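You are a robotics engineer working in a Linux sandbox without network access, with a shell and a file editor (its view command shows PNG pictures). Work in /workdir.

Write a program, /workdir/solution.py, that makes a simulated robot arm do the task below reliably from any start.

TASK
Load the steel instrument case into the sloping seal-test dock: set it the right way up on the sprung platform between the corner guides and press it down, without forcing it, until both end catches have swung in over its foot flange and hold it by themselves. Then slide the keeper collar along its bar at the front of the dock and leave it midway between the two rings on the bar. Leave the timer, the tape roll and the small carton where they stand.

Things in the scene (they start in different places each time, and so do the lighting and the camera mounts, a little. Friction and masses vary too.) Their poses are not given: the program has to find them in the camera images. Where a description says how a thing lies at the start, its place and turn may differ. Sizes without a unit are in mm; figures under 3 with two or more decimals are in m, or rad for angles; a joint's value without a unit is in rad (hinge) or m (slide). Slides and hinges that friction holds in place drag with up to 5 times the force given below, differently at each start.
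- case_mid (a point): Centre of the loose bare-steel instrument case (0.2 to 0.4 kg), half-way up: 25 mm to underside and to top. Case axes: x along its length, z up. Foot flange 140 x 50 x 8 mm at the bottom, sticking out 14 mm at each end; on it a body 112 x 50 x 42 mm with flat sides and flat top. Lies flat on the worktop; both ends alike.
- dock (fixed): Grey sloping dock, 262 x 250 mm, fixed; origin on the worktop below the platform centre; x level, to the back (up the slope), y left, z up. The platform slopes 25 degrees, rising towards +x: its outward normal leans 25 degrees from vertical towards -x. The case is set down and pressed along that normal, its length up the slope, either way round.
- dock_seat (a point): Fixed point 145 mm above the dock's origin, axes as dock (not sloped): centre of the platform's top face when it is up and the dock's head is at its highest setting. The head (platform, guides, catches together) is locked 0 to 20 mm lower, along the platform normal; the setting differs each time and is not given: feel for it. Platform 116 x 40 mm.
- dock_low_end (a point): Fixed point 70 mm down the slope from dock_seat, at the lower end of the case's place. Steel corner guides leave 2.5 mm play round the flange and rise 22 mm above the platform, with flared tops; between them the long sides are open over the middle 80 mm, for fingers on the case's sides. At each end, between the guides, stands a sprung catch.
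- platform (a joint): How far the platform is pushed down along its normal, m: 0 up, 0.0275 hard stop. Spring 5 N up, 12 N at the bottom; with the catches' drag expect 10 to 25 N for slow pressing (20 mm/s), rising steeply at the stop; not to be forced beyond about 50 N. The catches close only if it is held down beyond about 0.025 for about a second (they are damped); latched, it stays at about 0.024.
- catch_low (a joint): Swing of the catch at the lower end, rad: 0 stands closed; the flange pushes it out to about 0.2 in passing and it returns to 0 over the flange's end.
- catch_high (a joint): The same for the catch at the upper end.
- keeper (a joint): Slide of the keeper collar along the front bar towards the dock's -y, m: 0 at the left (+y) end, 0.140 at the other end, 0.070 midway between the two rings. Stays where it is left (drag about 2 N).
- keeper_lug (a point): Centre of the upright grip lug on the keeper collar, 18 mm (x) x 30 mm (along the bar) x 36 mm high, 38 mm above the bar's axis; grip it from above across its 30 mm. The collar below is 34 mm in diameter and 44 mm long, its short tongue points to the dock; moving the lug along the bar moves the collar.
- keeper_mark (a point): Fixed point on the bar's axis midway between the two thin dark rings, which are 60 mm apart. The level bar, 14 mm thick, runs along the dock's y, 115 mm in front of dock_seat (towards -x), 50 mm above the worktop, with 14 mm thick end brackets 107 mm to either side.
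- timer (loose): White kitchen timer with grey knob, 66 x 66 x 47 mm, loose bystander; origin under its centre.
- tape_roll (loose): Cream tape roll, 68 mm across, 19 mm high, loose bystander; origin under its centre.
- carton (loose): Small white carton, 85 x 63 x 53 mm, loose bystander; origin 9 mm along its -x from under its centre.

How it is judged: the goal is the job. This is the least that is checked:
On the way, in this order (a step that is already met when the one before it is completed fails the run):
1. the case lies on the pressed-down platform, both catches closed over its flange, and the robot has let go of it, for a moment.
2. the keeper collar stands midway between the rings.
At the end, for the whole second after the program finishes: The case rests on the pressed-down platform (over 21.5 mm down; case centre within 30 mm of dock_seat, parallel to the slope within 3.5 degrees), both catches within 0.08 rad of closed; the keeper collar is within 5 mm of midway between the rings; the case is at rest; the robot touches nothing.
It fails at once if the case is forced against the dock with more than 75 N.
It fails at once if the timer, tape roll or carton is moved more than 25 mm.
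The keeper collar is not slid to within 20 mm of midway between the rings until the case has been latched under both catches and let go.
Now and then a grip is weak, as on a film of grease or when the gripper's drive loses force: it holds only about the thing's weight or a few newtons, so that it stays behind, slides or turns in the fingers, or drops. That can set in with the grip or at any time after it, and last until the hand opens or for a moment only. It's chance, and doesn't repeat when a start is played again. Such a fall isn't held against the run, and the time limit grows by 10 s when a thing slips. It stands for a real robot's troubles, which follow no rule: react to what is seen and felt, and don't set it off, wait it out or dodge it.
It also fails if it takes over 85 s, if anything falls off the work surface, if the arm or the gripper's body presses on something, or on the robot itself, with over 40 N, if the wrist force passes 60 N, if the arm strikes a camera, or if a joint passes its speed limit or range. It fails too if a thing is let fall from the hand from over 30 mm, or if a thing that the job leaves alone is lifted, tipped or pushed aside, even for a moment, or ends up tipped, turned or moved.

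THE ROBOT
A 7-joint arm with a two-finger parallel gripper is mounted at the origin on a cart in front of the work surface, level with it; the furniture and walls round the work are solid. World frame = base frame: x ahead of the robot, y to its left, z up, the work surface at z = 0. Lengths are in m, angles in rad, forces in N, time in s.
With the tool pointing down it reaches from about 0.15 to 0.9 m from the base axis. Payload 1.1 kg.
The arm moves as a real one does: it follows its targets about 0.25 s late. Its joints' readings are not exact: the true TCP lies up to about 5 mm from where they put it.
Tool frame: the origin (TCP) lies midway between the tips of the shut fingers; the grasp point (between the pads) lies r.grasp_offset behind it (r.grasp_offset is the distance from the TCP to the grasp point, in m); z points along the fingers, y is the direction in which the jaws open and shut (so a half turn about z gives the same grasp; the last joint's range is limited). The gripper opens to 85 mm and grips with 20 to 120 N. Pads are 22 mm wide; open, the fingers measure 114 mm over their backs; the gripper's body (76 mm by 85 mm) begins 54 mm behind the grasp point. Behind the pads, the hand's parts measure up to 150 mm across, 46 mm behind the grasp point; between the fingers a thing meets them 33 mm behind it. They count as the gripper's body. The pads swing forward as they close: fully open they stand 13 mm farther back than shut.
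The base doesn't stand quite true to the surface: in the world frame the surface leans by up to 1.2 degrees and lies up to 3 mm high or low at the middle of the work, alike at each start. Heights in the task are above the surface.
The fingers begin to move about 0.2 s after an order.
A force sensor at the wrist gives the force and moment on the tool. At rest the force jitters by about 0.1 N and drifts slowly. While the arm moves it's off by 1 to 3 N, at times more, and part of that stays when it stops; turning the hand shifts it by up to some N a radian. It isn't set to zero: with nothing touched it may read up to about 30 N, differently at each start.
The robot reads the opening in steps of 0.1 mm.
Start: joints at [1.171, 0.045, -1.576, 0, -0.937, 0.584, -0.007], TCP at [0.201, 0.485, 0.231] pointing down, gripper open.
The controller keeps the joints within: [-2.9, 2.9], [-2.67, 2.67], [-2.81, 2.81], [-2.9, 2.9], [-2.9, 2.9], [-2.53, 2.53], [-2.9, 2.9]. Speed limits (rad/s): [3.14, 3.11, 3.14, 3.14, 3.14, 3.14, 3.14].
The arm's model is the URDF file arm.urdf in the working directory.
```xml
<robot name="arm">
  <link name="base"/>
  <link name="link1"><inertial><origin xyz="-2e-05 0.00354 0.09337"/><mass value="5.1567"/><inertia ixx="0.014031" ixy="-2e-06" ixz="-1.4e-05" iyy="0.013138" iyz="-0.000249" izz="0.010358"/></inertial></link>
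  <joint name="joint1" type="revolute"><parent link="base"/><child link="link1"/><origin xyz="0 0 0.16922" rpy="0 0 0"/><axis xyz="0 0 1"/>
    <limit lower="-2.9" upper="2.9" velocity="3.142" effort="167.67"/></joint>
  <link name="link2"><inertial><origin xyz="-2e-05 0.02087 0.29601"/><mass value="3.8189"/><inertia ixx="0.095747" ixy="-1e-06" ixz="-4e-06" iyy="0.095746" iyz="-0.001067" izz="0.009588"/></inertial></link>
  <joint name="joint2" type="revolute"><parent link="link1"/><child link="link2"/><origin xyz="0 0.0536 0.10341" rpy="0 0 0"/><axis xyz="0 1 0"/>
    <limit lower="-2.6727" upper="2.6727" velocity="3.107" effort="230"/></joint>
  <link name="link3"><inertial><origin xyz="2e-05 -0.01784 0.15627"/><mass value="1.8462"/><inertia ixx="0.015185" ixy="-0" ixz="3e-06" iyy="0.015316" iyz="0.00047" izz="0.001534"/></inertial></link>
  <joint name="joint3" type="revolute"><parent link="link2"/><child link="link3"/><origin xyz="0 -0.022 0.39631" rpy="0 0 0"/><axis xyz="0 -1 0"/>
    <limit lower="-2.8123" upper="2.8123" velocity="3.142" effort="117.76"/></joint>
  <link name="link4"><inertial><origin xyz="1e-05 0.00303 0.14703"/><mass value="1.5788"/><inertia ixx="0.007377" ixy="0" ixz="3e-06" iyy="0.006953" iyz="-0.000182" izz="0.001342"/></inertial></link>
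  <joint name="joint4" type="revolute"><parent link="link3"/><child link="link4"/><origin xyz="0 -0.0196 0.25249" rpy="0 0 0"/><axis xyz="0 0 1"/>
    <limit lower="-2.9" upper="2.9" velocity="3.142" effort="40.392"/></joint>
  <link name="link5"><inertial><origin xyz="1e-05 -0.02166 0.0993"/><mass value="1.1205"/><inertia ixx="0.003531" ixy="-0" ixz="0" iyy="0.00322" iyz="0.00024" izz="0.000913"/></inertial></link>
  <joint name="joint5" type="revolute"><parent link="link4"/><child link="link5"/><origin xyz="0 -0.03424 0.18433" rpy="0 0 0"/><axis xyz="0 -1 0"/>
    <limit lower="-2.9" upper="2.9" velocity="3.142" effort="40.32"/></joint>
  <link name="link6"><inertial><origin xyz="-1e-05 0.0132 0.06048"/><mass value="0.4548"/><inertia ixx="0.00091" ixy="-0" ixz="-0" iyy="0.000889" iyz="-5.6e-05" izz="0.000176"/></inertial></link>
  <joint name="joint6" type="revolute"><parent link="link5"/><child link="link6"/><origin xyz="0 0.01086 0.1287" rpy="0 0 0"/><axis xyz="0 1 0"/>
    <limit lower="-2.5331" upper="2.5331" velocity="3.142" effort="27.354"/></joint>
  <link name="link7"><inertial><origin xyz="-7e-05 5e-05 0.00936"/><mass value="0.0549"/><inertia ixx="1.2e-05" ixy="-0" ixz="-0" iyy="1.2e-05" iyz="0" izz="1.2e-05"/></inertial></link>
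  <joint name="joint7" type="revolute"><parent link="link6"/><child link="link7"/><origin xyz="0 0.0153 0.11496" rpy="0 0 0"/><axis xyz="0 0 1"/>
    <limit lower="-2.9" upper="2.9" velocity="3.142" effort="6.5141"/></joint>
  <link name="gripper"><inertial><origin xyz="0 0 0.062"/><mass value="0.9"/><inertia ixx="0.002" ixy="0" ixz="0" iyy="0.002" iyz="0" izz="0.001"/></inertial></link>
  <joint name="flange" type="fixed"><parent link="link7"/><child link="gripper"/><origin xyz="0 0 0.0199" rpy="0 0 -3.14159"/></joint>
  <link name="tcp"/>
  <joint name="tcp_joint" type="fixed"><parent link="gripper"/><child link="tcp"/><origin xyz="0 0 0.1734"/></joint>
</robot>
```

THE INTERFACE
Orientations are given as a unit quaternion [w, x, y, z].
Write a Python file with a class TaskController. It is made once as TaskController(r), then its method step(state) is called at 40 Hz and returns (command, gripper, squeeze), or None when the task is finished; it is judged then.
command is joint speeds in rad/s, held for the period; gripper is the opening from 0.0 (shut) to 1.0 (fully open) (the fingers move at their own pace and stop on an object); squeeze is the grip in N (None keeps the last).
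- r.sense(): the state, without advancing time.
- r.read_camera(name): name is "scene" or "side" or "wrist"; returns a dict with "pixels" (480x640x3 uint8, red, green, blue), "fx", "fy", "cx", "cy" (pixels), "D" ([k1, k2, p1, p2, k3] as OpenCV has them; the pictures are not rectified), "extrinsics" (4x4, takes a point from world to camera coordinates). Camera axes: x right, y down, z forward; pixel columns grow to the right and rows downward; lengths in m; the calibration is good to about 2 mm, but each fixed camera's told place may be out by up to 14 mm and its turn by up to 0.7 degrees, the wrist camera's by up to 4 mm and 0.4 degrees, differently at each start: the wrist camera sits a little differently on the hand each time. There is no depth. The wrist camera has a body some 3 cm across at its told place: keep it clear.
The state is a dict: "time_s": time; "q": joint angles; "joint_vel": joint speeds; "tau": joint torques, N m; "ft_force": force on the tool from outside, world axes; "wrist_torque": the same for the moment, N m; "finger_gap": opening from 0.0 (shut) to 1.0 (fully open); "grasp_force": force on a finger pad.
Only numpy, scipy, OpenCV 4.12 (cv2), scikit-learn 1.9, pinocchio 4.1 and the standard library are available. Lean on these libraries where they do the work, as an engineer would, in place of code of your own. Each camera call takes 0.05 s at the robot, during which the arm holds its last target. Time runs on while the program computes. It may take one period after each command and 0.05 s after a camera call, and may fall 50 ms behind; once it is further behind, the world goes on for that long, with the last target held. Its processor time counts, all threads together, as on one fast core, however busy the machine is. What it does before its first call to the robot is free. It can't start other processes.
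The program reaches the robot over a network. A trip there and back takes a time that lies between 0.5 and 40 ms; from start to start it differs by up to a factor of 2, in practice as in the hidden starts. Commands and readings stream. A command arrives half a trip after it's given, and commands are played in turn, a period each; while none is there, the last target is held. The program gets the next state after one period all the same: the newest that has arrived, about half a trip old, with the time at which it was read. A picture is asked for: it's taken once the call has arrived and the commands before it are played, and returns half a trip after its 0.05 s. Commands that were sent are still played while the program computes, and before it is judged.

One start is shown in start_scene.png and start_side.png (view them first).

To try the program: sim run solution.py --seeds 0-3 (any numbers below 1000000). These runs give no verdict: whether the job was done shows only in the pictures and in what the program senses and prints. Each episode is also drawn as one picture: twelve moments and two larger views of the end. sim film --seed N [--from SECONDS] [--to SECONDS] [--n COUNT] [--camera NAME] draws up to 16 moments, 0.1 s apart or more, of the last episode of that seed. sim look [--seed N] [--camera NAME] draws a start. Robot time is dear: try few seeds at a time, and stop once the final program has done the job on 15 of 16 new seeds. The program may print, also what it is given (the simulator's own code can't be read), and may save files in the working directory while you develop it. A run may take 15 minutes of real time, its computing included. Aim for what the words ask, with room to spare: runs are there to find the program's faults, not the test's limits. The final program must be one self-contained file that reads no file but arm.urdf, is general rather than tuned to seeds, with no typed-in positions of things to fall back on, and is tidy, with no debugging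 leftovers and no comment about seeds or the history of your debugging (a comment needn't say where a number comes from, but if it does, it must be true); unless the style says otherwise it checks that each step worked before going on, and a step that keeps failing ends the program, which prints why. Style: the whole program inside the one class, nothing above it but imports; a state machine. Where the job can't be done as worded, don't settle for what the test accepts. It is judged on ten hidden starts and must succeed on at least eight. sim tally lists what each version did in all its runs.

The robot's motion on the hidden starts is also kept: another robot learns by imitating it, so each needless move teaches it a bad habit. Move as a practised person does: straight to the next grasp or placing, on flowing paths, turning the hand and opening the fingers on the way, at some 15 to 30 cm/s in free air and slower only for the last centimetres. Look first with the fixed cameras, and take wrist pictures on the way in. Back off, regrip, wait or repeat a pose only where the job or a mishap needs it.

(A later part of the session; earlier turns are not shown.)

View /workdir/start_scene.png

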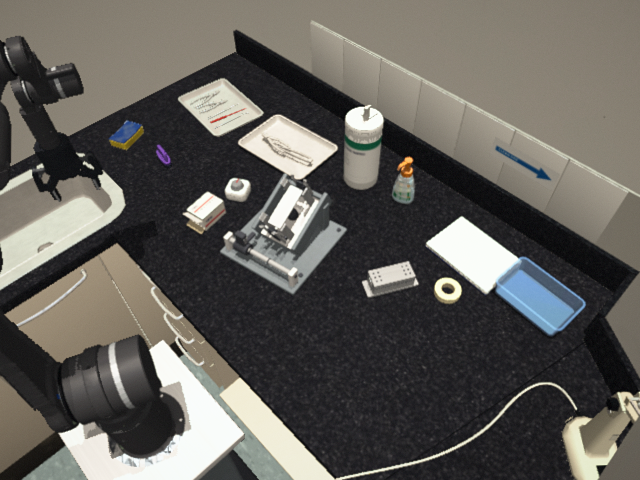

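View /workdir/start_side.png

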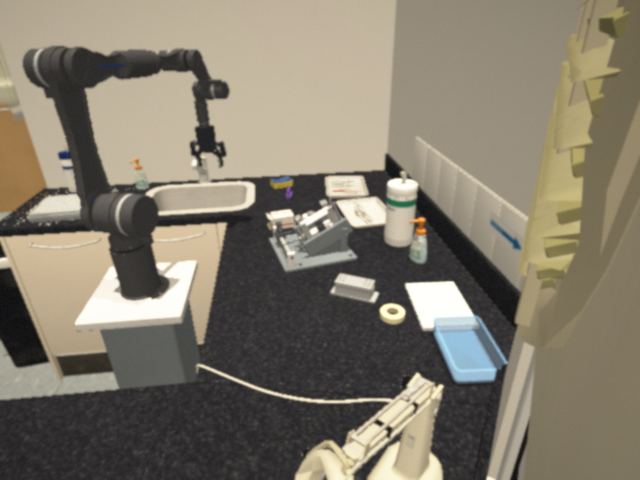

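```bash
cd /workdir && cat -n solution.py | sed -n 1,420p
```

```bash
cd /workdir && cat -n solution.py | sed -n 420,900p
```

```text
     1	import itertools
     2	
     3	import cv2
     4	import numpy as np
     5	import pinocchio as pin
     6	
     7	
     8	class TaskController:
     9	    """Latches the instrument case in the sloping dock, then centres the keeper collar.
    10	
    11	    A state machine: each state is a generator that yields once per control period and returns the next state.
    12	
    13	        survey > reach_case > grip_case > carry > press > reach_keeper > slide_keeper > check_keeper
    14	
    15	    Mishaps lead through put_back, hook_case, recoil, find_case and tip_case back into that chain.
    16	
    17	    The hand frame is the tool frame turned half round its x axis, so that z points up the fingers.
    18	    A "body" is a dict: a shape made of boxes, its pose T, two slides (the dock's head and keeper), a covariance.
    19	    """
    20	
    21	    DT = 0.025
    22	    MAX_TRIES = 5
    23	    UP = np.array([0.0, 0.0, 1.0])
    24	    STROKE = 0.085              # full opening of the fingers
    25	    CASE_HALF = 0.025           # from the case's centre to its top, bottom and sides
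    26	    LUG_WIDTH = 0.030
    27	    GUIDE_HEIGHT = 0.022
    28	    PLATFORM_TRAVEL = 0.0275
    29	    LOWEST_HEAD = -0.023        # with the error of the dock's measured height
    30	    SLOPE = np.radians(25.0)
    31	    HOOK_LEAN = np.radians(24.0)
    32	    WORKTOP, DARK, PAINT, STEEL = 0.1, 0.2, 0.65, 0.8       # rough brightness of the materials
    33	    DOTS = np.array([(x, y, 25.2) for x in (33, 45) for y in (-12, 0, 12)])     # on each end of the lid, mm
    34	    PLAN_CORNER, PLAN_CELL, PLAN_SIZE = np.array([0.15, -0.7]), 0.005, (170, 260)
    35	
    36	    def __init__(self, r):
    37	        cv2.setNumThreads(1)
    38	        self.r = r
    39	        self.model = pin.buildModelFromUrdf("arm.urdf")
    40	        self.data = self.model.createData()
    41	        self.tcp = self.model.getFrameId("tcp")
    42	        self.seat = self.pose((0, 0, 0.145), pitch=-self.SLOPE)
    43	        self.slide_axes = np.array([[0, 0, 0], self.seat[:3, 2], [0, 1, 0]])
    44	        self.dock_shape, self.case_shape = self.build_dock(), self.build_case()
    45	        self.dot_orders = np.array(list(itertools.permutations(range(6))))
    46	        self.opening, self.squeeze = self.STROKE, None
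    47	        self.q = None               # joint targets sent so far
    48	        self.speed = 0.0            # along the present path
    49	        self.held = None            # the case's pose in the hand, as last seen
    50	        self.head = None            # heights over dock_seat, as felt: of the raised platform
    51	        self.stop = None            # and of the platform on its stop
    52	        self.lean = 0.0             # of the case against the platform, positive with its upper end down
    53	        self.off_centre = 0.0       # sideways error of the wrist camera's told place
    54	        self.latch_seen = False
    55	        self.keeper_seen = False    # since it was last touched
    56	        self.tries = {}
    57	        self.machine = self.run()
    58	
    59	    def step(self, state):
    60	        self.state = state
    61	        self.hand = self.forward(state["q"])
    62	        self.gap = state["finger_gap"] * self.STROKE
    63	        if self.q is None:
    64	            self.q, self.posture = state["q"].copy(), state["q"].copy()
    65	            self.target = self.to_vector(self.hand)
    66	            self.force, self.free_force = state["ft_force"].copy(), state["ft_force"].copy()
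    67	        self.force += 0.5 * (state["ft_force"] - self.force)
    68	        if next(self.machine, "finished") == "finished":
    69	            return None
    70	        return self.joint_speeds(), self.opening / self.STROKE, self.squeeze
    71	
    72	    def run(self):
    73	        state = self.survey
    74	        while state:
    75	            name = state.__name__
    76	            self.tries[name] = self.tries.get(name, 0) + 1
    77	            if self.tries[name] > self.MAX_TRIES:
    78	                self.report(f"giving up: {name} has been tried {self.MAX_TRIES} times")
    79	                return
    80	            state = yield from state()
    81	
    82	    def report(self, text, then=None):
    83	        print(f"{self.state['time_s']:5.1f} s  {text}")
    84	        return then
    85	
    86	    # ---------------------------------------------------------------- states: the job
    87	
    88	    def survey(self):
    89	        """Find the dock and the case with a fixed camera."""
    90	        pic = self.picture("scene" if self.tries["survey"] % 2 else "side")
    91	        self.mount = self.r.read_camera("wrist")["extrinsics"] @ self.hand
    92	        dock = self.locate(pic, self.body(self.dock_shape, np.eye(4), (-0.01, 0.07)), np.arange(-72, 73, 12))
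    93	        case = self.locate(pic, self.body(self.case_shape, self.pose(self.CASE_HALF * self.UP)), np.arange(0, 180, 15))
    94	        yield
    95	        if min(dock["match"], case["match"]) < 0.45 or min(dock["outline"], case["outline"]) < 0.5:
    96	            return self.report("dock or case not recognised", self.survey)
    97	        self.dock, self.case = self.roughly(dock), self.roughly(case)
    98	        self.find_keeper(pic, [])
    99	        self.first_look = pic, case
   100	        return self.reach_case
   101	
   102	    def reach_case(self):
   103	        """Go to the case, correcting the aim from wrist pictures on the way in."""
   104	        centre = self.case["T"][:3, 3]
   105	        easy_yaw = (self.to_vector(self.dock["T"])[3] + np.arctan2(centre[1], centre[0])) / 2
   106	        if np.cos(self.to_vector(self.case["T"])[3] - easy_yaw) < 0:
   107	            self.case = dict(self.case, T=self.case["T"] @ self.pose(yaw=np.pi))
   108	        turns = [self.pose(roll=k * np.pi / 2) for k in range(4)]
   109	        upward = max(turns, key=lambda turn: (self.case["T"] @ turn)[2, 2])
   110	        self.upright = upward is turns[0]
   111	        grasp = upward @ self.pose((0, -self.off_centre, -0.013 if self.upright else 0.001))
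   112	        axis = (self.case["T"] @ grasp)[:3, 2]
   113	        away = self.target[:3] - (self.case["T"] @ grasp)[:3, 3]
   114	        far = min(np.linalg.norm(np.cross(away, axis)) / 0.2, 1.0)
   115	
   116	        def look():
   117	            pic, hand = self.wrist_picture()
   118	            self.dock = self.track(pic, self.dock, [hand, self.case])
   119	            self.case = self.track(pic, self.case, [hand, self.dock], 4 if self.upright else 0)
   120	            if self.doubt(self.case) > 0.005 and np.linalg.norm(self.hand[:3, 3] - centre) < 0.12:
   121	                return self.report("the case is not where it was expected", self.find_case)
   122	
   123	        self.opening = 0.07
   124	        mishap = yield from self.travel(
   125	            lambda: self.case["T"] @ grasp, lead=far * np.r_[-0.5 * away[:2], max(0.27 - self.target[2], 0)],
   126	            tail=far * max(0.28 - centre[2], 0.05) * 0.8 * axis, arrive=np.clip(away @ axis, 0.045, 0.06) * axis,
   127	            looks=(0.5, 0.26, 0.17, 0.10), look=look)
   128	        return mishap or self.grip_case
   129	
   130	    def grip_case(self):
   131	        yield from self.close_fingers(70.0)
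   132	        if abs(self.gap - 2 * self.CASE_HALF) > 0.005:
   133	            return self.report("missed the case", self.find_case)
   134	        self.picked = self.case["T"]
   135	        self.held = np.linalg.inv(self.hand) @ self.picked
   136	        self.held[1, 3] = self.off_centre
   137	        if not self.upright:
   138	            return self.tip_case
   139	        if not self.look_at_held():
   140	            return self.report("cannot see the case in the hand", self.find_case)
   141	        self.gripped, self.off_centre = self.held, self.held[1, 3]
   142	        aside, height, tilt = self.place_in_dock(self.picked)
   143	        if aside < 0.006 and height < 0.005 and tilt < 0.07:
   144	            self.head = height
   145	            return self.press
   146	        return self.carry
   147	
   148	    def carry(self):
   149	        """Bring the case to just above the guides, watching it and the dock through the wrist camera."""
   150	        normal = (self.dock["T"] @ self.seat)[:3, 2]
   151	        far = min(self.place_in_dock(self.hand @ self.held)[0] / 0.15, 1.0)
   152	        self.head = None
   153	
   154	        def goal():
   155	            return self.over_seat(self.GUIDE_HEIGHT + 0.004)
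   156	
   157	        def look():
   158	            if not self.look_at_held():
   159	                return self.report("cannot see the case in the hand", self.put_back)
   160	            shift, turn = self.slip()
   161	            here = (self.hand @ self.held)[:3, 3]
   162	            dock_nearer = np.linalg.norm(here - goal()[:3, 3]) < np.linalg.norm(here - self.picked[:3, 3])
   163	            if turn > 0.35 or (shift > 0.004 or turn > 0.07) and not dock_nearer and far > 0.5:
   164	                return self.report("the case is slipping in the fingers", self.put_back)
   165	
   166	        mishap = yield from self.travel(
   167	            goal, leave=0.04 * self.hand[:3, 2], lead=far * max(0.23 - self.target[2], 0.02) * self.UP,
   168	            tail=far * 0.06 * normal, arrive=0.022 * normal, end_speed=0.04,
   169	            looks=(-0.015, -0.08, 0.16, 0.09, 0.045), look=look, watch=self.check_hold)
   170	        if not mishap and self.doubt(self.dock) > 0.005:
   171	            return self.report("the dock was not seen well enough", self.carry)
   172	        return mishap or self.press
   173	
   174	    def press(self):
   175	        """Feed the case between the guides, feel for the platform, and hold that on its stop.
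   176	
   177	        A case that comes leaning from hook_case is levelled once the platform is down.
   178	        """
   179	        slope = self.dock["T"] @ self.seat
   180	        height = self.height_of_case(self.pose(self.target[:3], *self.target[3:]))
   181	        across, zero, self.gripped, self.speed = np.zeros(2), self.free_force.copy(), self.held, 0.0
   182	        feeling, push, on_stop, checked, levelling = self.head is None, 21.0, 0.0, False, False
   183	        for _ in range(round(15.0 / self.DT)):
   184	            force, actual = (self.force - zero) @ slope[:3, :3], self.height_of_case(self.hand)
   185	            if actual > self.GUIDE_HEIGHT and np.linalg.norm(force) < 5:
   186	                zero += 0.2 * (self.force - zero)
   187	            if feeling and force[2] < 2:
   188	                self.head = None
   189	            elif self.head is None and actual < 0.004 and force[2] > 3.5 + 0.4 * np.linalg.norm(force[:2]):
   190	                self.head = actual + 0.001
   191	            head = max(min(actual, 0), self.LOWEST_HEAD) if self.head is None else self.head
   192	            to_go = actual - (head - self.PLATFORM_TRAVEL)
   193	            under_catches = to_go < 0.008
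   194	
   195	            if self.check_hold():
   196	                return self.find_case
   197	            if to_go < 0.021 and not checked:
   198	                checked = True
   199	                if self.look_at_held(with_dock=False) and self.slip()[0] > 0.004:
   200	                    return self.report("the case slides up between the fingers", self.find_case)
   201	            if to_go < -0.007:
   202	                return self.report("no stop felt: the fingers slide on the case", self.find_case)
   203	            if not (self.lean or under_catches) and to_go < 0.026 and abs(force[0]) > 9 and force[2] > 17:
   204	                self.stuck_end = -np.sign(force[0])
   205	                return self.report("a catch does not give way", self.hook_case)
   206	            if np.linalg.norm(force) > (50 if under_catches else 32):
   207	                return self.report("the case jams on the way in", self.recoil)
   208	
   209	            if not under_catches and to_go < 0.016:
   210	                push = np.clip(force[2] + 5, push, 27.0)
   211	            levelling = levelling or bool(self.lean) and (to_go < 0.0015 or under_catches and force[2] > push)
   212	            self.lean -= levelling * np.clip(self.lean, -0.25 * self.DT, 0.25 * self.DT)
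   213	            on_stop = on_stop + self.DT if under_catches and not self.lean and force[2] > push - 3 else 0.0
   214	            if on_stop > 1.2:
   215	                break
   216	            if height > head - self.PLATFORM_TRAVEL - 0.0005 and not (levelling or on_stop):
   217	                rate = np.clip(0.003 * (30 - force[2]), 0.002, 0.04 if height > head - 0.012 else 0.02)
   218	            else:
   219	                rate = np.clip(0.0004 * ((16.0 if self.lean else push) - force[2]), -0.01, 0.005)
   220	            height -= rate * self.DT
   221	            if force[2] > push + 2 and under_catches:
   222	                height = max(height, actual - 0.002)
   223	            across += self.give_way(force[:2])
   224	            self.target = self.to_vector(self.over_seat(height, across))
   225	            yield
   226	        else:
   227	            return self.report("the platform does not reach its stop", self.recoil)
   228	        self.stop = actual
   229	        self.dock = dict(self.dock, slides=np.array([actual + self.PLATFORM_TRAVEL, self.dock["slides"][1]]))
   230	        self.case = dict(self.case, T=self.hand @ self.held @ self.pose((0, 0, 0.0035)))
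   231	        self.target = self.to_vector(self.over_seat(actual + 0.001, across))
   232	        yield from self.open_fingers(0.064)
   233	        return self.reach_keeper
   234	
   235	    def reach_keeper(self):
   236	        """Leave the case, see that it stays latched, and come down over the keeper's lug."""
   237	        normal = (self.dock["T"] @ self.seat)[:3, 2]
   238	        from_case = np.linalg.norm(self.target[:3] - self.case["T"][:3, 3]) < 0.04
   239	        lug = self.at_lug(self.dock["slides"][1])[:3, 3]
   240	        far = min(np.linalg.norm(self.target[:2] - lug[:2]) / 0.12, 1.0)
   241	
   242	        def look():
   243	            mishap = self.look_at_dock()
   244	            if not mishap and not self.keeper_seen and np.linalg.norm(self.hand[:3, 3] - lug) < 0.1:
   245	                return self.report("the keeper has not been seen", self.check_keeper)
   246	            return mishap
   247	
   248	        self.opening = 0.062
   249	        mishap = yield from self.travel(
   250	            lambda: self.at_lug(self.dock["slides"][1]), leave=0.045 * normal * from_case, lead=far * 0.04 * normal,
   251	            tail=far * 0.08 * self.UP, arrive=0.04 * self.UP, looks=(-0.02, 0.09), look=look)
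   252	        return mishap or self.slide_keeper
   253	
   254	    def slide_keeper(self):
   255	        """Slide the lug until the measured hand, rather than its target, stands at the mark."""
   256	        zero, dock = self.force.copy(), self.dock["T"]
   257	        self.keeper_seen = False
   258	        yield from self.close_fingers(30.0)
   259	        if abs(self.gap - self.LUG_WIDTH) > 0.006:
   260	            return self.report("missed the keeper's lug", self.check_keeper)
   261	        y, side, gap = self.dock["slides"][1], np.sign(self.dock["slides"][1]), self.gap
   262	        offset, rate = np.zeros(3), 0.0
   263	        for _ in range(round(6.0 / self.DT)):
   264	            force = (self.force - zero) @ dock[:3, :3]
   265	            hand_y = (np.linalg.inv(dock) @ self.hand)[1, 3] + self.off_centre
   266	            # The lug trails the hand by the arm's flex and by however far the fingers are forced open.
   267	            lug_y = hand_y + 0.0001 * force[1] + side * max(self.gap - gap, 0) / 2
   268	            if side * lug_y < 0.002 or np.linalg.norm(force) > 40:
   269	                break
   270	            rate = min(rate + 0.6 * self.DT, 0.12, 1.7 * abs(lug_y) + 0.002)
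   271	            y -= side * rate * self.DT
   272	            offset += self.give_way(force * [1, 0, 1])
   273	            self.target = self.to_vector(self.pose(dock[:3, :3] @ offset) @ self.at_lug(y))
   274	            yield
   275	        self.target = self.to_vector(self.pose(dock[:3, :3] @ offset) @ self.at_lug(hand_y))
   276	        self.dock = dict(self.dock, slides=np.array([self.dock["slides"][0], lug_y]))
   277	        return self.check_keeper
   278	
   279	    def check_keeper(self):
   280	        """Let go, lift clear and look at the result."""
   281	        yield from self.open_fingers(max(0.055, self.gap + 0.01))
   282	        mishap = yield from self.shift(0.06 * self.UP)
   283	        mishap = mishap or self.look_at_dock()
   284	        if mishap:
   285	            return mishap
   286	        miss = self.dock["slides"][1]
   287	        if abs(miss) > 0.0028:
   288	            return self.report(f"the keeper stands {1e3 * miss:+.1f} mm from the mark", self.reach_keeper)
   289	        self.report(f"done: case latched, keeper {'seen' if self.keeper_seen else 'felt'} {1e3 * miss:+.1f} mm off")
   290	
   291	    # ---------------------------------------------------------------- states: mishaps
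   292	
   293	    def put_back(self):
   294	        """Set a slipping case down where it was picked up."""
   295	        turned = self.slip()[1] > 0.6
   296	        spare = 0.04 if turned else 0.005
   297	        goal = self.pose(spare * self.UP) @ self.picked @ np.linalg.inv(self.gripped if turned else self.held)
   298	        away = self.target[:3] - goal[:3, 3]
   299	        mishap = yield from self.travel(lambda: goal, tail=max(away[2], 0) * self.UP, end_speed=0.03,
   300	                                        watch=self.check_hold)
   301	        if not mishap:
   302	            yield from self.lower(spare + 0.005)
   303	            self.case = dict(self.case, T=self.picked)
   304	        return mishap or self.find_case
   305	
   306	    def hook_case(self):
   307	        """Ease off and lean the case so that its flange can pass under a catch that will not swing out."""
   308	        self.squeeze = 100.0
   309	        start, clear = self.height_of_case(self.hand), self.head + 0.005
   310	        for u in np.linspace(0, 1, round(1.4 / self.DT)):
   311	            self.lean = self.stuck_end * self.HOOK_LEAN * u * u * (3 - 2 * u)
   312	            self.target = self.to_vector(self.over_seat(start + (clear - start) * min(4 * u, 1)))
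   313	            yield
   314	        return self.check_hold() or self.press
   315	
   316	    def recoil(self):
   317	        """Back away from an unexpected contact."""
   318	        self.target, self.speed, self.lean = self.to_vector(self.hand), 0.0, 0.0
   319	        yield from self.shift(0.025 * self.hand[:3, 2], guarded=False)
   320	        return self.carry if self.held is not None and self.upright else self.find_case
   321	
   322	    def find_case(self):
   323	        """Let go and look for the case, from here first and then from higher up."""
   324	        self.speed, self.lean = 0.0, 0.0
   325	        yield from self.open_fingers(0.07)
   326	        inside = self.apply(np.linalg.inv(self.hand), self.case["T"][:3, 3])
   327	        if np.linalg.norm(inside) < 0.045:
   328	            yield from self.shift((inside[2] + 0.04) * self.hand[:3, 2], guarded=False)
   329	        here, dock = self.to_vector(self.hand), self.to_vector(self.dock["T"])
   330	        views = [self.pose((*xy, 0.3), dock[3], -0.15) for xy in (here[:2], dock[:2] - [0.06, 0])]
   331	        for view in (None, *views):
   332	            if view is not None:
   333	                yield from self.travel(lambda: view, lead=max(0.3 - self.target[2], 0) * self.UP, guarded=False)
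   334	            yield from self.wait(0.35)
   335	            pic, hand = self.wrist_picture()
   336	            self.dock = self.track(pic, self.dock, [hand])
   337	            case = self.find_by_dots(pic, [hand, self.dock])
   338	            if not case and view is not None:
   339	                case = self.find_on_worktop(pic) or self.find_on_worktop(self.picture("scene"))
   340	            if case:
   341	                self.case = case
   342	                self.latch_seen = self.latched()
   343	                return self.reach_keeper if self.latch_seen else self.reach_case
   344	        self.report("giving up: the case cannot be found")
   345	
   346	    def tip_case(self):
   347	        """Turn a case that has fallen over by a quarter: stand it on an edge past its balance and let go."""
   348	        side = -1.0 if self.held[1, 2] < 0 else 1.0
   349	        xy, roll = self.free_place(-side), side * np.radians(55)
   350	        height = self.CASE_HALF * (abs(np.sin(roll)) + np.cos(roll)) + self.dock["T"][2, 3]
   351	        goal = self.pose((*xy, height + 0.01), roll=roll) @ self.pose(-self.held[:3, 3])
   352	        by_dock = self.apply(np.linalg.inv(self.dock["T"]), self.picked[:3, 3])[1] > -0.2
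   353	        rise = (0.25 if by_dock else 0.04) * self.UP
   354	        mishap = yield from self.travel(lambda: goal, leave=0.07 * self.UP, lead=rise, tail=rise, arrive=0.06 * self.UP,
   355	                                        top_speed=0.22, end_speed=0.02, watch=self.check_hold)
   356	        if mishap:
   357	            return mishap
   358	        yield from self.lower(0.024)
   359	        yield from self.open_fingers(0.058)
   360	        view = self.pose((*xy, 0.17))
   361	        mishap = yield from self.travel(lambda: view, leave=0.05 * goal[:3, 2], lead=0.06 * self.UP, top_speed=0.22)
   362	        return mishap or self.find_case
   363	
   364	    # ---------------------------------------------------------------- checks and places
   365	
   366	    def check_hold(self):
   367	        if self.gap < 2 * self.CASE_HALF - 0.008:
   368	            return self.report("the case has left the fingers", self.find_case)
   369	
   370	    def slip(self):
   371	        """How far the case has shifted and turned in the fingers."""
   372	        change = np.linalg.inv(self.gripped) @ self.held
   373	        return np.linalg.norm(change[:3, 3]), np.linalg.norm(pin.log3(change[:3, :3]))
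   374	
   375	    def place_in_dock(self, T):
   376	        """A case's distance from the platform's axis, the height of its underside over dock_seat, its tilt."""
   377	        local = np.linalg.inv(self.dock["T"] @ self.seat) @ T
   378	        tilt = np.arccos(min(local[2, 2], abs(local[0, 0]), 1.0))
   379	        return np.linalg.norm(local[:2, 3]), local[2, 3] - self.CASE_HALF, tilt
   380	
   381	    def latched(self):
   382	        aside, height, tilt = self.place_in_dock(self.case["T"])
   383	        return self.stop is not None and aside < 0.01 and abs(height - self.stop - 0.0035) < 0.008 and tilt < 0.075
   384	
   385	    def footing(self):
   386	        """Where the case bears on the platform, in the platform's axes and in its own.
   387	
   388	        A leaning case bears on the platform's end, with its raised end straight over its place.
   389	        """
   390	        end = np.sign(self.lean)
   391	        return end * 0.058, np.array([end * (0.128 / np.cos(self.lean) - 0.07), 0, -self.CASE_HALF])
   392	
   393	    def height_of_case(self, hand):
   394	        """Height of the held case's footing over dock_seat, along the platform's normal."""
   395	        return self.apply(np.linalg.inv(self.dock["T"] @ self.seat) @ hand @ self.held, self.footing()[1])[2]
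   396	
   397	    def over_seat(self, height, across=(0, 0)):
   398	        """The hand pose that holds the case's footing at this height over dock_seat."""
   399	        x, foot = self.footing()
   400	        case = self.pose((x + across[0], across[1], height), pitch=self.lean) @ self.pose(-foot)
   401	        return self.dock["T"] @ self.seat @ case @ np.linalg.inv(self.held)
   402	
   403	    def at_lug(self, y):
   404	        """The hand pose that grips the lug at this place on the bar, leaning away from the guides."""
   405	        return self.dock["T"] @ self.pose((-0.115, y - self.off_centre, 0.092), pitch=-0.2) @ self.pose((0, 0, -0.013))
   406	
   407	    def free_place(self, side):
   408	        """A spot on the worktop within easy reach, with room there and for a hand leaning to that side in y."""
   409	        (pic, case), points = self.first_look, self.plan_points()
   410	        vacated = np.isfinite(self.first_hit([case], pic["eye"], points.reshape(-1, 3))[0]).reshape(points.shape[:2])
   411	        empty = (cv2.medianBlur(self.plan_view(pic), 3) < 0.45) | cv2.dilate(vacated.astype(np.uint8), np.ones((5, 5)))
   412	        room = cv2.distanceTransform(empty, cv2.DIST_L2, 5) * self.PLAN_CELL
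   413	        room = np.minimum(room, np.roll(room, -round(side * 0.13 / self.PLAN_CELL), axis=0))
   414	        xy = points[..., :2]
   415	        merit = (np.minimum(room, 0.14) - 0.03 * np.linalg.norm(xy - self.hand[:2, 3], axis=2)
   416	                 - np.maximum(np.abs(np.linalg.norm(xy, axis=2) - 0.55) - 0.1, 0))
   417	        return xy[np.unravel_index(merit.argmax(), merit.shape)]
   418	
   419	    # ---------------------------------------------------------------- motion
   420
```

```text
   420	
   421	    @staticmethod
   422	    def pose(xyz=(0, 0, 0), yaw=0.0, pitch=0.0, roll=0.0):
   423	        T = np.eye(4)
   424	        T[:3, :3] = pin.rpy.rpyToMatrix(float(roll), float(pitch), float(yaw))
   425	        T[:3, 3] = xyz
   426	        return T
   427	
   428	    @staticmethod
   429	    def to_vector(T):
   430	        """x, y, z, yaw, pitch, roll."""
   431	        return np.r_[T[:3, 3], pin.rpy.matrixToRpy(T[:3, :3])[::-1]]
   432	
   433	    @staticmethod
   434	    def apply(T, points):
   435	        return points @ T[:3, :3].T + T[:3, 3]
   436	
   437	    def forward(self, q):
   438	        pin.framesForwardKinematics(self.model, self.data, q)
   439	        return self.data.oMf[self.tcp].homogeneous * [1, -1, -1, 1]
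   440	
   441	    def joint_speeds(self):
   442	        """Inverse kinematics to the hand's target; in fast moves the spare joint drifts to the start posture."""
   443	        goal, q = self.pose(self.target[:3], *self.target[3:]), self.q.copy()
   444	        for relax in (0.01 * min(self.speed / 0.2, 1), 0, 0):
   445	            T = self.forward(q)
   446	            error = np.r_[goal[:3, 3] - T[:3, 3], pin.log3(goal[:3, :3] @ T[:3, :3].T)]
   447	            J = pin.computeFrameJacobian(self.model, self.data, q, self.tcp, pin.LOCAL_WORLD_ALIGNED)
   448	            pull = relax * (self.posture - q) * [0, 1, 1, 1, 1, 1, 0]
   449	            q += pull + J.T @ np.linalg.solve(J @ J.T + 1e-5 * np.eye(6), error - J @ pull)
   450	        q = np.clip(q, self.model.lowerPositionLimit + 0.05, self.model.upperPositionLimit - 0.05)
   451	        speeds = (q - self.q) / self.DT
   452	        excess = max(1.0, np.abs(speeds).max() / 2.3)
   453	        speeds, self.speed = speeds / excess, self.speed / excess
   454	        self.q += speeds * self.DT
   455	        return speeds
   456	
   457	    @staticmethod
   458	    def route(start, goal, leave, lead, tail, arrive):
   459	        """Straight by `leave`, along a Bezier curve with handles `lead` and `tail`, straight in from `arrive`."""
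   460	        a, b = start[:3] + leave, goal[:3] + arrive
   461	        u = np.linspace(0, 1, 41)[:, None]
   462	        curve = (1 - u) ** 3 * a + 3 * u * (1 - u) ** 2 * (a + lead) + 3 * u * u * (1 - u) * (b + tail) + u ** 3 * b
   463	        along = np.r_[0, np.cumsum(np.linalg.norm(np.diff(curve, axis=0), axis=1) + 1e-9)][:, None]
   464	        turned = np.clip(along / along[-1] / 0.85, 0, 1)
   465	        angles = start[3:] + (goal[3:] - start[3:]) * turned ** 2 * (3 - 2 * turned)
   466	        return np.vstack([start, np.c_[curve, angles], goal])
   467	
   468	    def travel(self, goal, leave=0, lead=0, tail=0, arrive=0, top_speed=0.3, end_speed=0.0,
   469	               looks=(), look=None, watch=None, guarded=True):
   470	        """Follow a route to goal(), which may change on the way; returns the state to go to after a mishap.
   471	
   472	        look() is called at the distances in `looks`: before the end if positive, after the start if negative.
   473	        """
   474	        start, aim, progress = self.target.copy(), self.to_vector(goal()), 0.0
   475	        while True:
   476	            aim += 0.2 * (self.to_vector(goal()) - aim)
   477	            points = self.route(start, aim, leave, lead, tail, arrive)
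   478	            knots = np.arange(len(points))
   479	            steps = np.diff(points, axis=0) * [1, 1, 1, 0.18, 0.18, 0.18]
   480	            length = np.r_[0, np.cumsum(np.linalg.norm(steps, axis=1) + 1e-9)]
   481	            done = np.interp(progress, knots, length)
   482	            left = length[-1] - done
   483	            self.speed = min(top_speed, self.speed + 0.7 * self.DT, np.sqrt(end_speed ** 2 + 0.5 * left) + 0.002)
   484	            progress = np.interp(done + self.speed * self.DT, length, knots)
   485	            self.target = np.array([np.interp(progress, knots, column) for column in points.T])
   486	            yield
   487	            surprise = np.linalg.norm(self.force - self.free_force)
   488	            if guarded and done > 0.06 and surprise > 18:
   489	                return self.report("unexpected contact", self.recoil)
   490	            if done > 0.06 and surprise < 10:
   491	                self.free_force += 0.08 * (self.force - self.free_force)
   492	            behind = np.linalg.norm(self.hand[:3, 3] - self.target[:3])
   493	            later = [d for d in looks if (left + behind > d if d > 0 else done - behind < -d)]
   494	            mishap = watch and watch()
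   495	            if not mishap and len(later) < len(looks):
   496	                looks, mishap = later, look()
   497	            if mishap or progress >= knots[-1]:
   498	                self.speed = 0.0 if mishap else end_speed
   499	                return mishap
   500	
   501	    def shift(self, by, guarded=True):
   502	        goal = self.pose(self.target[:3] + by, *self.target[3:])
   503	        return (yield from self.travel(lambda: goal, guarded=guarded))
   504	
   505	    def lower(self, depth):
   506	        """Go down slowly until something is touched."""
   507	        floor, self.speed = self.target[2] - depth, 0.0
   508	        while self.target[2] > floor and self.force[2] - self.free_force[2] < 5:
   509	            self.target[2] -= 0.02 * self.DT
   510	            yield
   511	        self.target[2] = max(self.target[2], self.hand[2, 3] - 0.002)
   512	
   513	    def give_way(self, force):
   514	        """One period's retreat from a sideways force."""
   515	        return self.DT * np.clip(0.0004 * (force - np.clip(force, -3, 3)), -0.008, 0.008)
   516	
   517	    def wait(self, seconds):
   518	        for _ in range(round(seconds / self.DT)):
   519	            yield
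   520	
   521	    def close_fingers(self, squeeze):
   522	        self.opening, self.squeeze = 0.0, squeeze
   523	        gaps = [self.gap]
   524	        while len(gaps) < 60 and not (len(gaps) > 12 and gaps[0] - gaps[-1] > 0.002 and gaps[-3] - gaps[-1] < 0.0003):
   525	            yield
   526	            gaps.append(self.gap)
   527	
   528	    def open_fingers(self, opening):
   529	        self.opening, self.held = min(opening, self.STROKE), None
   530	        for _ in range(60):
   531	            yield
   532	            if self.gap > self.opening - 0.007:
   533	                return
   534	
   535	    # ---------------------------------------------------------------- looking
   536	
   537	    def picture(self, name):
   538	        pic = self.r.read_camera(name)
   539	        pic["grey"] = cv2.cvtColor(pic["pixels"], cv2.COLOR_RGB2GRAY)
   540	        pic["log"] = cv2.log(cv2.GaussianBlur(pic["grey"].astype(np.float32), (5, 5), 0.8) + 40)
   541	        pic["eye"] = np.linalg.inv(pic["extrinsics"])[:3, 3]
   542	        return pic
   543	
   544	    def wrist_picture(self):
   545	        """A wrist picture, and the hand as it stood when that was taken."""
   546	        pic = self.picture("wrist")
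   547	        return pic, self.body(self.build_hand(), np.linalg.inv(pic["extrinsics"]) @ self.mount)
   548	
   549	    def look_at_held(self, with_dock=True):
   550	        """Measure the case's pose in the hand, and the dock's; tells whether the case was seen."""
   551	        pic, hand = self.wrist_picture()
   552	        self.case = dict(self.case, T=hand["T"] @ self.held, cov=self.spread(0.004, 0.004, 0.02, 0.02))
   553	        case = self.fit(pic, self.case, [hand, self.dock], 0.007)
   554	        if case["spots"] < 4.5 or case["match"] < 0.7:
   555	            case = self.find_by_dots(pic, [hand, self.dock])
   556	        if not case:
   557	            return False
   558	        self.case, self.held = case, np.linalg.inv(hand["T"]) @ case["T"]
   559	        if with_dock:
   560	            self.dock = self.track(pic, self.dock, [hand, case])
   561	        return True
   562	
   563	    def look_at_dock(self):
   564	        """Measure the dock, the keeper and the docked case; returns the state to go to if it isn't latched."""
   565	        pic, hand = self.wrist_picture()
   566	        self.dock = self.track(pic, self.dock, [hand, self.case])
   567	        self.find_keeper(pic, [hand, self.case])
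   568	        case = self.fit(pic, dict(self.case, cov=self.spread(0.003, 0.004, 0.015, 0.02)), [hand, self.dock], 0.005)
   569	        if case["spots"] < 4.5 or case["match"] < 0.7:
   570	            case = self.find_by_dots(pic, [hand, self.dock])
   571	        if case:
   572	            self.case = case
   573	            self.latch_seen = self.latched()
   574	        if not self.latch_seen:
   575	            return self.report("the case is not seen to be latched", self.find_case)
   576	
   577	    def track(self, pic, body, others, spots=0):
   578	        """The body updated from a wrist picture if enough of it is recognised there."""
   579	        prior = dict(body, cov=body["cov"] + self.spread(0.0015, 0.0015, 0.003, 0.003, 0.0003))
   580	        for guess in (prior, self.roughly(body)):
   581	            doubt = self.doubt(guess)
   582	            seen = self.fit(pic, guess, others, 2.5 * doubt if doubt > 0.004 else 0.0)
   583	            if seen["edges"] < 40:
   584	                break
   585	            if seen["match"] > 0.65 and seen["spots"] >= spots:
   586	                return seen
   587	        return body
   588	
   589	    def find_keeper(self, pic, others):
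   590	        """Search along the bar for the two ends of the dark collar."""
   591	        head, best, shifts = self.dock["slides"][0], 0.35, np.linspace(-0.012, 0.012, 81)
   592	        shape = self.dock_shape
   593	        for centre in (0.0, 0.021, 0.042, 0.063):
   594	            guess = dict(self.dock, slides=np.array([head, centre]))
   595	            index, normal, sign = self.visible_edges(pic, guess, others, shape["slide"] == 2)
   596	            facing = np.round(shape["out"][index, 1]) * (sign != 0) * (np.abs(shape["along"][index, 1]) < 0.5)
   597	            if min(np.count_nonzero(facing > 0), np.count_nonzero(facing < 0)) < 4:
   598	                continue
   599	            local = self.edge_points(guess, index) + shifts[:, None, None] * self.slide_axes[2]
   600	            uv, across = self.project(pic, self.apply(guess["T"], local)), 1.5 * normal * sign[:, None]
   601	            slope = np.tanh((self.sample(pic["log"], uv + across) - self.sample(pic["log"], uv - across)) / 0.3)
   602	            ends = [slope[:, facing == side].mean(1) for side in (1, -1)]
   603	            score = np.sqrt(np.maximum(ends, 0).prod(0))
   604	            if score.max() > best:
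   605	                best, self.dock = score.max(), dict(guess, slides=np.array([head, centre + shifts[score.argmax()]]))
   606	                self.keeper_seen = True
   607	
   608	    def find_by_dots(self, pic, others):
   609	        """The case in any pose that shows one of the groups of six dots on its lid, or None."""
   610	        params = cv2.SimpleBlobDetector_Params()
   611	        params.minThreshold, params.maxThreshold, params.thresholdStep = 40, 230, 12
   612	        params.minArea, params.maxArea, params.minDistBetweenBlobs, params.minConvexity = 7, 900, 4, 0.85
   613	        blobs = cv2.SimpleBlobDetector_create(params).detect(pic["grey"])
   614	        if len(blobs) < 6:
   615	            return None
   616	        centres, sizes = np.array([b.pt for b in blobs]), np.array([b.size for b in blobs])
   617	        apart = np.linalg.norm(centres[:, None] - centres, axis=2)
   618	        grid = np.c_[self.DOTS[:, :2], np.ones(6)]
   619	        off_grid = np.eye(6) - grid @ np.linalg.pinv(grid)
   620	        K = np.array([[pic["fx"], 0, pic["cx"]], [0, pic["fy"], pic["cy"]], [0, 0, 1]])
   621	        found = []
   622	        for group in np.unique(np.sort(apart.argsort(1)[:, :6]), axis=0):
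   623	            if apart[np.ix_(group, group)].max() > 10 * sizes[group].min():
   624	                continue
   625	            orders = centres[group][self.dot_orders]
   626	            for uv in orders[np.linalg.norm(off_grid @ orders, axis=(1, 2)) < 0.35 * sizes[group].mean()]:
   627	                _, turns, moves, _ = cv2.solvePnPGeneric(self.DOTS * 1e-3, uv, K, pic["D"], flags=cv2.SOLVEPNP_IPPE)
   628	                for turn, move in zip(turns, moves):
   629	                    T = np.linalg.inv(pic["extrinsics"]) @ pin.SE3(pin.exp3(turn.ravel()), move.ravel()).homogeneous
   630	                    if T[:3, 2] @ (pic["eye"] - T[:3, 3]) > 0:
   631	                        guess = dict(self.case, T=T, cov=self.spread(0.01, 0.02, 0.2, 0.05))
   632	                        found.append(self.fit(pic, guess, others))
   633	        found = [case for case in found if case["spots"] >= 4.5 and case["match"] > 0.7]
   634	        if not found:
   635	            return None
   636	        expected = self.case["T"][:3, 3]
   637	        case = max(found, key=lambda b: b["cover"] + 0.02 * b["spots"] - np.linalg.norm(b["T"][:3, 3] - expected))
   638	        return dict(case, T=case["T"] @ self.pose(yaw=np.pi)) if case["T"][:3, 0] @ self.hand[:3, 0] < 0 else case
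   639	
   640	    def find_on_worktop(self, pic):
   641	        """The case standing on the worktop upright, on its side or upside down, or None."""
   642	        height = self.CASE_HALF + self.dock["T"][2, 3]
   643	        found = [self.locate(pic, self.body(self.case_shape, self.pose(height * self.UP, roll=roll)),
   644	                             np.arange(0, span, 15), [self.dock])
   645	                 for roll, span in ((0, 180), (np.pi / 2, 360), (np.pi, 180))]
   646	        case = max(found, key=lambda b: b["match"] * b["outline"] + 0.01 * b["spots"])
   647	        return self.roughly(case) if case["match"] > 0.7 and case["outline"] > 0.55 else None
   648	
   649	    def plan_points(self):
   650	        xs, ys = np.meshgrid(*map(np.arange, self.PLAN_SIZE))
   651	        return np.dstack([self.PLAN_CORNER + np.dstack([xs, ys]) * self.PLAN_CELL, 0 * xs])
   652	
   653	    def plan_view(self, pic):
   654	        """The picture laid out on the worktop: 0 where that is bare, 1 under bright things, 0.5 out of view."""
   655	        uv = self.project(pic, self.plan_points())
   656	        plan, in_view = self.sample(pic["log"], uv), (np.abs(uv - [320, 240]) < [320, 240]).all(2)
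   657	        bright = np.clip((plan - np.percentile(plan[in_view], 35) - 0.15) / 0.25, 0, 1)
   658	        return np.where(in_view, bright, 0.5).astype(np.float32)
   659	
   660	    def locate(self, pic, body, yaws, others=()):
   661	        """Search the worktop for a body's bright silhouette at the given yaws (degrees), then fit its edges."""
   662	        shape, eye, cell = body["shape"], pic["eye"], self.PLAN_CELL
   663	        signs = np.array(list(itertools.product((-1, 1), repeat=3)))
   664	        corners = np.array([self.apply(F, signs * half) for F, half in zip(self.box_frames(body), shape["halves"])])
< truncated lines 246-269 >
...PLAN_CORNER + cell * np.array([col, row]), yaw[peak] + np.arange(-12, 13, 4))
   689	            i, j = np.unravel_index(near.argmax(), near.shape)
   690	            place = self.pose((*(self.PLAN_CORNER + cell * np.array([col + j - 5, row + i - 5])), 0),
   691	                              np.radians(turn[i, j]))
   692	            found.append(dict(self.fit(pic, dict(body, T=place @ body["T"]), others), outline=near.max()))
   693	            cv2.circle(score, (int(col), int(row)), 14, -1, -1)
   694	        return max(found, key=lambda b: b["match"] * b["outline"])
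   695	
   696	    # ---------------------------------------------------------------- fitting shapes to edges
   697	
   698	    def body(self, shape, T, slides=(0.0, 0.0)):
   699	        return dict(shape=shape, T=T, slides=np.array(slides), cov=self.spread(0.01, 0.002, 0.005, 0.1, 0.005, T))
   700	
   701	    @staticmethod
   702	    def spread(level, height, tilt, turn, slide=0.001, T=np.eye(4)):
   703	        """Covariance in a body's own axes; with its pose T given, level and height refer to the world."""
   704	        axes = np.eye(8)
   705	        axes[:3, :3] = axes[3:6, 3:6] = T[:3, :3]
   706	        return axes.T @ np.diag(np.array([level, level, height, tilt, tilt, turn, slide, slide]) ** 2) @ axes
   707	
   708	    def roughly(self, body):
   709	        return dict(body, cov=self.spread(0.015, 0.006, 0.012, 0.04, 0.006, body["T"]))
   710	
   711	    @staticmethod
   712	    def doubt(body):
   713	        return np.sqrt(np.diag(body["cov"])[:3].max())
   714	
   715	    def fit(self, pic, prior, others=(), search=0.0):
   716	        """Iterated Kalman update of a body's pose and slides from the edges in one picture.
   717	
   718	        Adds: edges (how many clear ones should be in view), match (the share of those found),
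   719	        cover (the same for all edges) and spots (the number of dots or bolts found).
   720	        """
   721	        body = self.shift_search(pic, prior, others, search) if search else prior
   722	        shape, information = prior["shape"], np.linalg.inv(prior["cov"])
   723	        for stage, reach in enumerate((8, 8, 5, 4, 3, 2)):
   724	            if stage in (0, 3):
   725	                index, normal, sign = self.visible_edges(pic, body, others)
   726	                if np.count_nonzero(sign) < 15:
   727	                    return dict(prior, edges=0, match=0.0, cover=0.0, spots=0.0)
   728	            T, local = body["T"], self.edge_points(body, index)
   729	            points = self.apply(T, local)
   730	            offset, strength = self.find_edges(pic, self.project(pic, points), normal, sign, reach)
   731	            p = self.apply(pic["extrinsics"], points)
   732	            pull = np.c_[normal, -(normal * p[:, :2]).sum(1) / p[:, 2]] * pic["fx"] / p[:, 2:]
   733	            pull = pull @ (pic["extrinsics"] @ T)[:3, :3]
   734	            J = np.c_[pull, np.cross(local, pull),
   735	                      (pull @ self.slide_axes[1:].T) * (shape["slide"][index, None] == [1, 2])]
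   736	            trust = 0.3 * np.clip(strength / 0.15, 0, 1) ** 2 * np.where(sign != 0, 1, 0.4 if stage > 1 else 0)
   737	            moved = np.linalg.inv(prior["T"]) @ T
   738	            drift = np.r_[moved[:3, 3], pin.log3(moved[:3, :3]), body["slides"] - prior["slides"]]
   739	            step = np.zeros(8)
   740	            for _ in range(3):
   741	                weight = trust / (1 + ((offset - J @ step) / (0.3 * reach)) ** 2)
   742	                H = (J.T * weight) @ J + information
   743	                step = np.linalg.solve(H, (J.T * weight) @ offset - information @ drift)
   744	            body = dict(body, T=T @ pin.exp6(step[:6]).homogeneous, slides=body["slides"] + step[6:])
   745	        good = (np.abs(offset - J @ step) < 1.5) & (strength > 0.07)
   746	        return dict(body, cov=np.linalg.inv(H), edges=np.count_nonzero(sign), match=good[sign != 0].mean(),
   747	                    cover=good.mean(), spots=good[shape["spot"][index]].sum() / 8)
   748	
   749	    def shift_search(self, pic, body, others, radius):
   750	        """The body moved across the line of sight, by at most radius, to where its outline fits best."""
   751	        index, normal, sign = self.visible_edges(pic, body, others)
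   752	        pick = np.flatnonzero(sign)
   753	        if len(pick) < 10:
   754	            return body
   755	        pick = pick[::1 + len(pick) // 120]
   756	        points = self.apply(body["T"], self.edge_points(body, index[pick]))
   757	        uv, across = self.project(pic, points), 2.0 * normal[pick] * sign[pick, None]
   758	        scale = self.apply(pic["extrinsics"], points)[:, 2].mean() / pic["fx"]
   759	        span = np.linspace(-1, 1, 2 * int(min(radius / scale / 2.5, 16)) + 3) * radius / scale
   760	        shifts = np.stack(np.meshgrid(span, span), -1).reshape(-1, 1, 2)
   761	        slope = self.sample(pic["log"], uv + across + shifts) - self.sample(pic["log"], uv - across + shifts)
   762	        best = shifts[np.clip(slope, -0.2, 0.5).mean(1).argmax(), 0]
   763	        return dict(body, T=self.pose(best * scale @ pic["extrinsics"][:2, :3]) @ body["T"])
   764	
   765	    def find_edges(self, pic, uv, normal, sign, reach):
   766	        """Offset in pixels along each normal to the best edge nearby, and that edge's strength."""
   767	        steps = np.arange(-reach - 2, reach + 3)
   768	        profile = self.sample(pic["log"], uv[:, None] + normal[:, None] * steps[:, None])
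   769	        slope = profile[:, 2:] - profile[:, :-2]
   770	        slope = np.where(sign[:, None] != 0, slope * sign[:, None], np.abs(slope))
   771	        left, mid, right = slope[:, :-2], slope[:, 1:-1], slope[:, 2:]
   772	        score = np.minimum(mid, 0.3) * ((mid >= left) & (mid > right)) * (1 - 0.5 * (steps[2:-2] / reach) ** 2)
   773	        best = np.arange(len(uv)), score.argmax(1)
   774	        bend = np.minimum(left[best] - 2 * mid[best] + right[best], -1e-6)
   775	        return steps[2:-2][best[1]] + np.clip(0.5 * (left[best] - right[best]) / bend, -0.5, 0.5), score[best]
   776	
   777	    def visible_edges(self, pic, body, others, only=True):
   778	        """The outline samples in view: indices, outward image normals, expected contrast signs (0: either)."""
   779	        shape, T = body["shape"], body["T"]
   780	        local = self.edge_points(body, slice(None))
   781	        view = self.apply(np.linalg.inv(T), pic["eye"]) - local
   782	        uv = self.project(pic, self.apply(T, local))
   783	        outline = (view * shape["face_a"]).sum(1) * (view * shape["face_b"]).sum(1) < 0
   784	        index = np.flatnonzero(outline & only & (np.abs(uv - [320, 240]) < [314, 234]).all(1))
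   785	        local, view, uv = local[index], view[index], uv[index]
   786	        out = np.cross(view, shape["along"][index])
   787	        out *= (np.sign((out * shape["out"][index]).sum(1)) / np.linalg.norm(out, axis=1))[:, None]
   788	        beside = self.apply(T, local + 0.001 * out)
   789	        depth, behind = self.first_hit([body, *others], pic["eye"], beside)
   790	        drop = (depth - 1) * np.linalg.norm(view, axis=1)
   791	        contrast = behind - shape["tone"][index]
   792	        sign = np.where(np.abs(contrast) > 0.3, np.sign(contrast), 0)
   793	        keep = (drop > -0.002) & ((sign != 0) | (drop > 0.006) & (shape["tone"][index] > self.DARK))
   794	        tangent = self.project(pic, self.apply(T, local + 0.001 * shape["along"][index])) - uv
   795	        normal = tangent[:, ::-1] * [1, -1]
   796	        normal *= (np.sign((normal * (self.project(pic, beside) - uv)).sum(1))
   797	                   / (np.linalg.norm(normal, axis=1) + 1e-9))[:, None]
   798	        return index[keep], normal[keep], sign[keep]
   799	
   800	    def first_hit(self, bodies, eye, targets):
   801	        """Along each ray from eye to a target: the first box's distance as a share of the target's, and its tone."""
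   802	        frames = np.concatenate([self.box_frames(b) for b in bodies])
   803	        halves = np.concatenate([b["shape"]["halves"] for b in bodies])[:, :, None].astype(np.float32)
   804	        tones = np.concatenate([b["shape"]["tones"] for b in bodies])
   805	        to_box = frames[:, :3, :3].transpose(0, 2, 1)
   806	        start = (to_box @ (eye - frames[:, :3, 3])[:, :, None]).astype(np.float32)
   807	        inverse = 1 / ((to_box @ (targets - eye).T).astype(np.float32) + 1e-12)
   808	        middle, reach = -start * inverse, halves * np.abs(inverse)
   809	        near, far = (middle - reach).max(1), (middle + reach).min(1)
   810	        near[(near > far) | (near < 0)] = np.inf
   811	        depth = near.min(0)
   812	        return depth, np.where(np.isfinite(depth), tones[near.argmin(0)], self.WORKTOP)
   813	
   814	    def project(self, pic, points):
   815	        p = self.apply(pic["extrinsics"], points)
   816	        n = p[..., :2] / np.maximum(p[..., 2:], 1e-3)
   817	        r2 = np.minimum((n * n).sum(-1, keepdims=True), 2.0)
   818	        k1, k2, _, _, k3 = pic["D"]
   819	        return n * (1 + r2 * (k1 + r2 * (k2 + r2 * k3))) * [pic["fx"], pic["fy"]] + [pic["cx"], pic["cy"]]
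   820	
   821	    @staticmethod
   822	    def sample(image, uv):
   823	        return cv2.remap(image, uv.astype(np.float32), None, cv2.INTER_LINEAR, borderMode=cv2.BORDER_REPLICATE)
   824	
   825	    def slide_offsets(self, body):
   826	        return self.slide_axes * np.r_[0, body["slides"]][:, None]
   827	
   828	    def edge_points(self, body, index):
   829	        shape = body["shape"]
   830	        return shape["point"][index] + self.slide_offsets(body)[shape["slide"][index]]
   831	
   832	    def box_frames(self, body):
   833	        frames = body["shape"]["frames"].copy()
   834	        frames[:, :3, 3] += self.slide_offsets(body)[body["shape"]["slides"]]
   835	        return body["T"] @ frames
   836	
   837	    # ---------------------------------------------------------------- shapes, in mm
   838	
   839	    def build_shape(self, boxes, spots=(), pitch=6.0):
   840	        """Sample the edges of boxes and of dark round spots (x, y, z, radius).
   841	
   842	        A box is (frame, x range, y range, z range, tone, edges, slide). Its edges are "all", "top" or None if
   843	        it only hides things; slide is 0 if it is fixed, 1 on the dock's head and 2 on the keeper.
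   844	        """
   845	        frames, halves, rows = [], [], []
   846	        for frame, xs, ys, zs, tone, edges, slide in boxes:
   847	            span = np.sort([xs, ys, zs], axis=1) * 1e-3
   848	            half = (span[:, 1] - span[:, 0]) / 2
   849	            F = frame @ self.pose(span.mean(1))
   850	            frames.append(F)
   851	            halves.append(half)
   852	            for (k, i, j), si, sj in itertools.product(((0, 1, 2), (1, 0, 2), (2, 0, 1)), (1, -1), (1, -1)):
   853	                if edges is None or (edges == "top" and (k == 2 or sj < 0)):
   854	                    continue
   855	                a, b, along = si * F[:3, i], sj * F[:3, j], F[:3, k]
   856	                n = max(1, int(2e3 * half[k] / pitch))
   857	                for u in ((np.arange(n) + 0.5) / n * 2 - 1) * max(half[k] - 0.002, 0):
   858	                    p = F[:3, 3] + a * half[i] + b * half[j] + along * u
   859	                    rows.append(np.r_[p, along, a + b, a, b, tone, slide, 0])
   860	        for (x, y, z, radius), angle in itertools.product(spots, np.arange(8) * np.pi / 4):
   861	            out = np.array([np.cos(angle), np.sin(angle), 0])
   862	            p = (np.array([x, y, z]) + radius * out) * 1e-3
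   863	            rows.append(np.r_[p, np.cross(self.UP, out), out, self.UP, -self.UP, self.DARK, 0, 1])
   864	        rows = np.array(rows).reshape(-1, 18)
   865	        return dict(frames=np.array(frames), halves=np.array(halves), tones=np.array([b[4] for b in boxes]),
   866	                    slides=np.array([b[6] for b in boxes]), point=rows[:, 0:3], along=rows[:, 3:6], out=rows[:, 6:9],
   867	                    face_a=rows[:, 9:12], face_b=rows[:, 12:15], tone=rows[:, 15], slide=rows[:, 16].astype(int),
   868	                    spot=rows[:, 17] > 0)
   869	
   870	    def build_dock(self):
   871	        flat, slope, dark, paint, steel = np.eye(4), self.seat, self.DARK, self.PAINT, self.STEEL
   872	        boxes = [(flat, (-142, 120), (-125, 125), (1.5, 8.5), paint, "all", 0),         # base plate
   873	                 (flat, (-121, -109), (-100, 100), (44, 56), steel, None, 0),           # bar
   874	                 (slope, (84, 96), (-60, 60), (-85, -60), paint, None, 0),              # rear tie
   875	                 (slope, (-58, 58), (-20, 20), (-6, 0), steel, "top", 1),               # platform
   876	                 (slope, (-85, 85), (-58, 58), (-66, -58), steel, None, 1),             # head plate
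   877	                 (flat, (-124, -106), (-15, 15), (67, 99), dark, "top", 2)]             # lug
   878	        boxes += [(flat, (x, x + 8), (-22, 22), (50 - r, 50 + r), dark, "all", 2)       # collar
   879	                  for x, r in ((-131, 11), (-123, 16), (-115, 16), (-107, 11))]
   880	        boxes += [(flat, (-99, -64), (-5.8, 5.8), (52, 57), dark, "all", 2)]            # tongue
   881	        for s in (-1, 1):
   882	            boxes += [(slope, (-88, 88), (60.5 * s, 71.7 * s), (-130, -47), paint, "top", 0),   # cheek
   883	                      (flat, (-60, 80), (60 * s, 72 * s), (8, 60), paint, None, 0),             # cheek's foot
   884	                      (flat, (-127.5, -102.5), (100 * s, 114 * s), (8, 63), steel, "top", 0),   # bracket
   885	                      (flat, (-118, -112), (28.5 * s, 31.5 * s), (56, 57), dark, "top", 0),     # ring
   886	                      (slope, (68 * s, 78 * s), (-10, 10), (-58, 4), dark, None, 1)]            # catch
   887	            for t in (-1, 1):
   888	                boxes += [(slope, (41 * s, 65 * s), (27.5 * t, 36 * t), (-58, 22), steel, None, 1),     # guides
   889	                          (slope, (72.5 * s, 82 * s), (15 * t, 25 * t), (-58, 22), steel, None, 1)]
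   890	        bolts = [(x, y, 12, 6) for x in (-84.3, 100.8) for y in (-108, 108)]
   891	        return self.build_shape(boxes, bolts, 8.0)
   892	
   893	    def build_case(self):
   894	        boxes = [(np.eye(4), (-70, 70), (-24.9, 24.9), (-25, -17), self.STEEL, "all", 0),
   895	                 (np.eye(4), (-55.4, 55.4), (-24.8, 24.8), (-17, 24.5), self.STEEL, "all", 0)]
   896	        return self.build_shape(boxes, [(s * x, y, z, 2.33) for s in (-1, 1) for x, y, z in self.DOTS], 5.0)
   897	
   898	    def build_hand(self):
   899	        flat, half, tip = np.eye(4), 500 * self.gap, 13 * (self.gap / self.STROKE) ** 2 - 2
   900	        boxes = [(flat, (-38, 38), (-45, 45), (98, 150), self.DARK, None, 0)]
```

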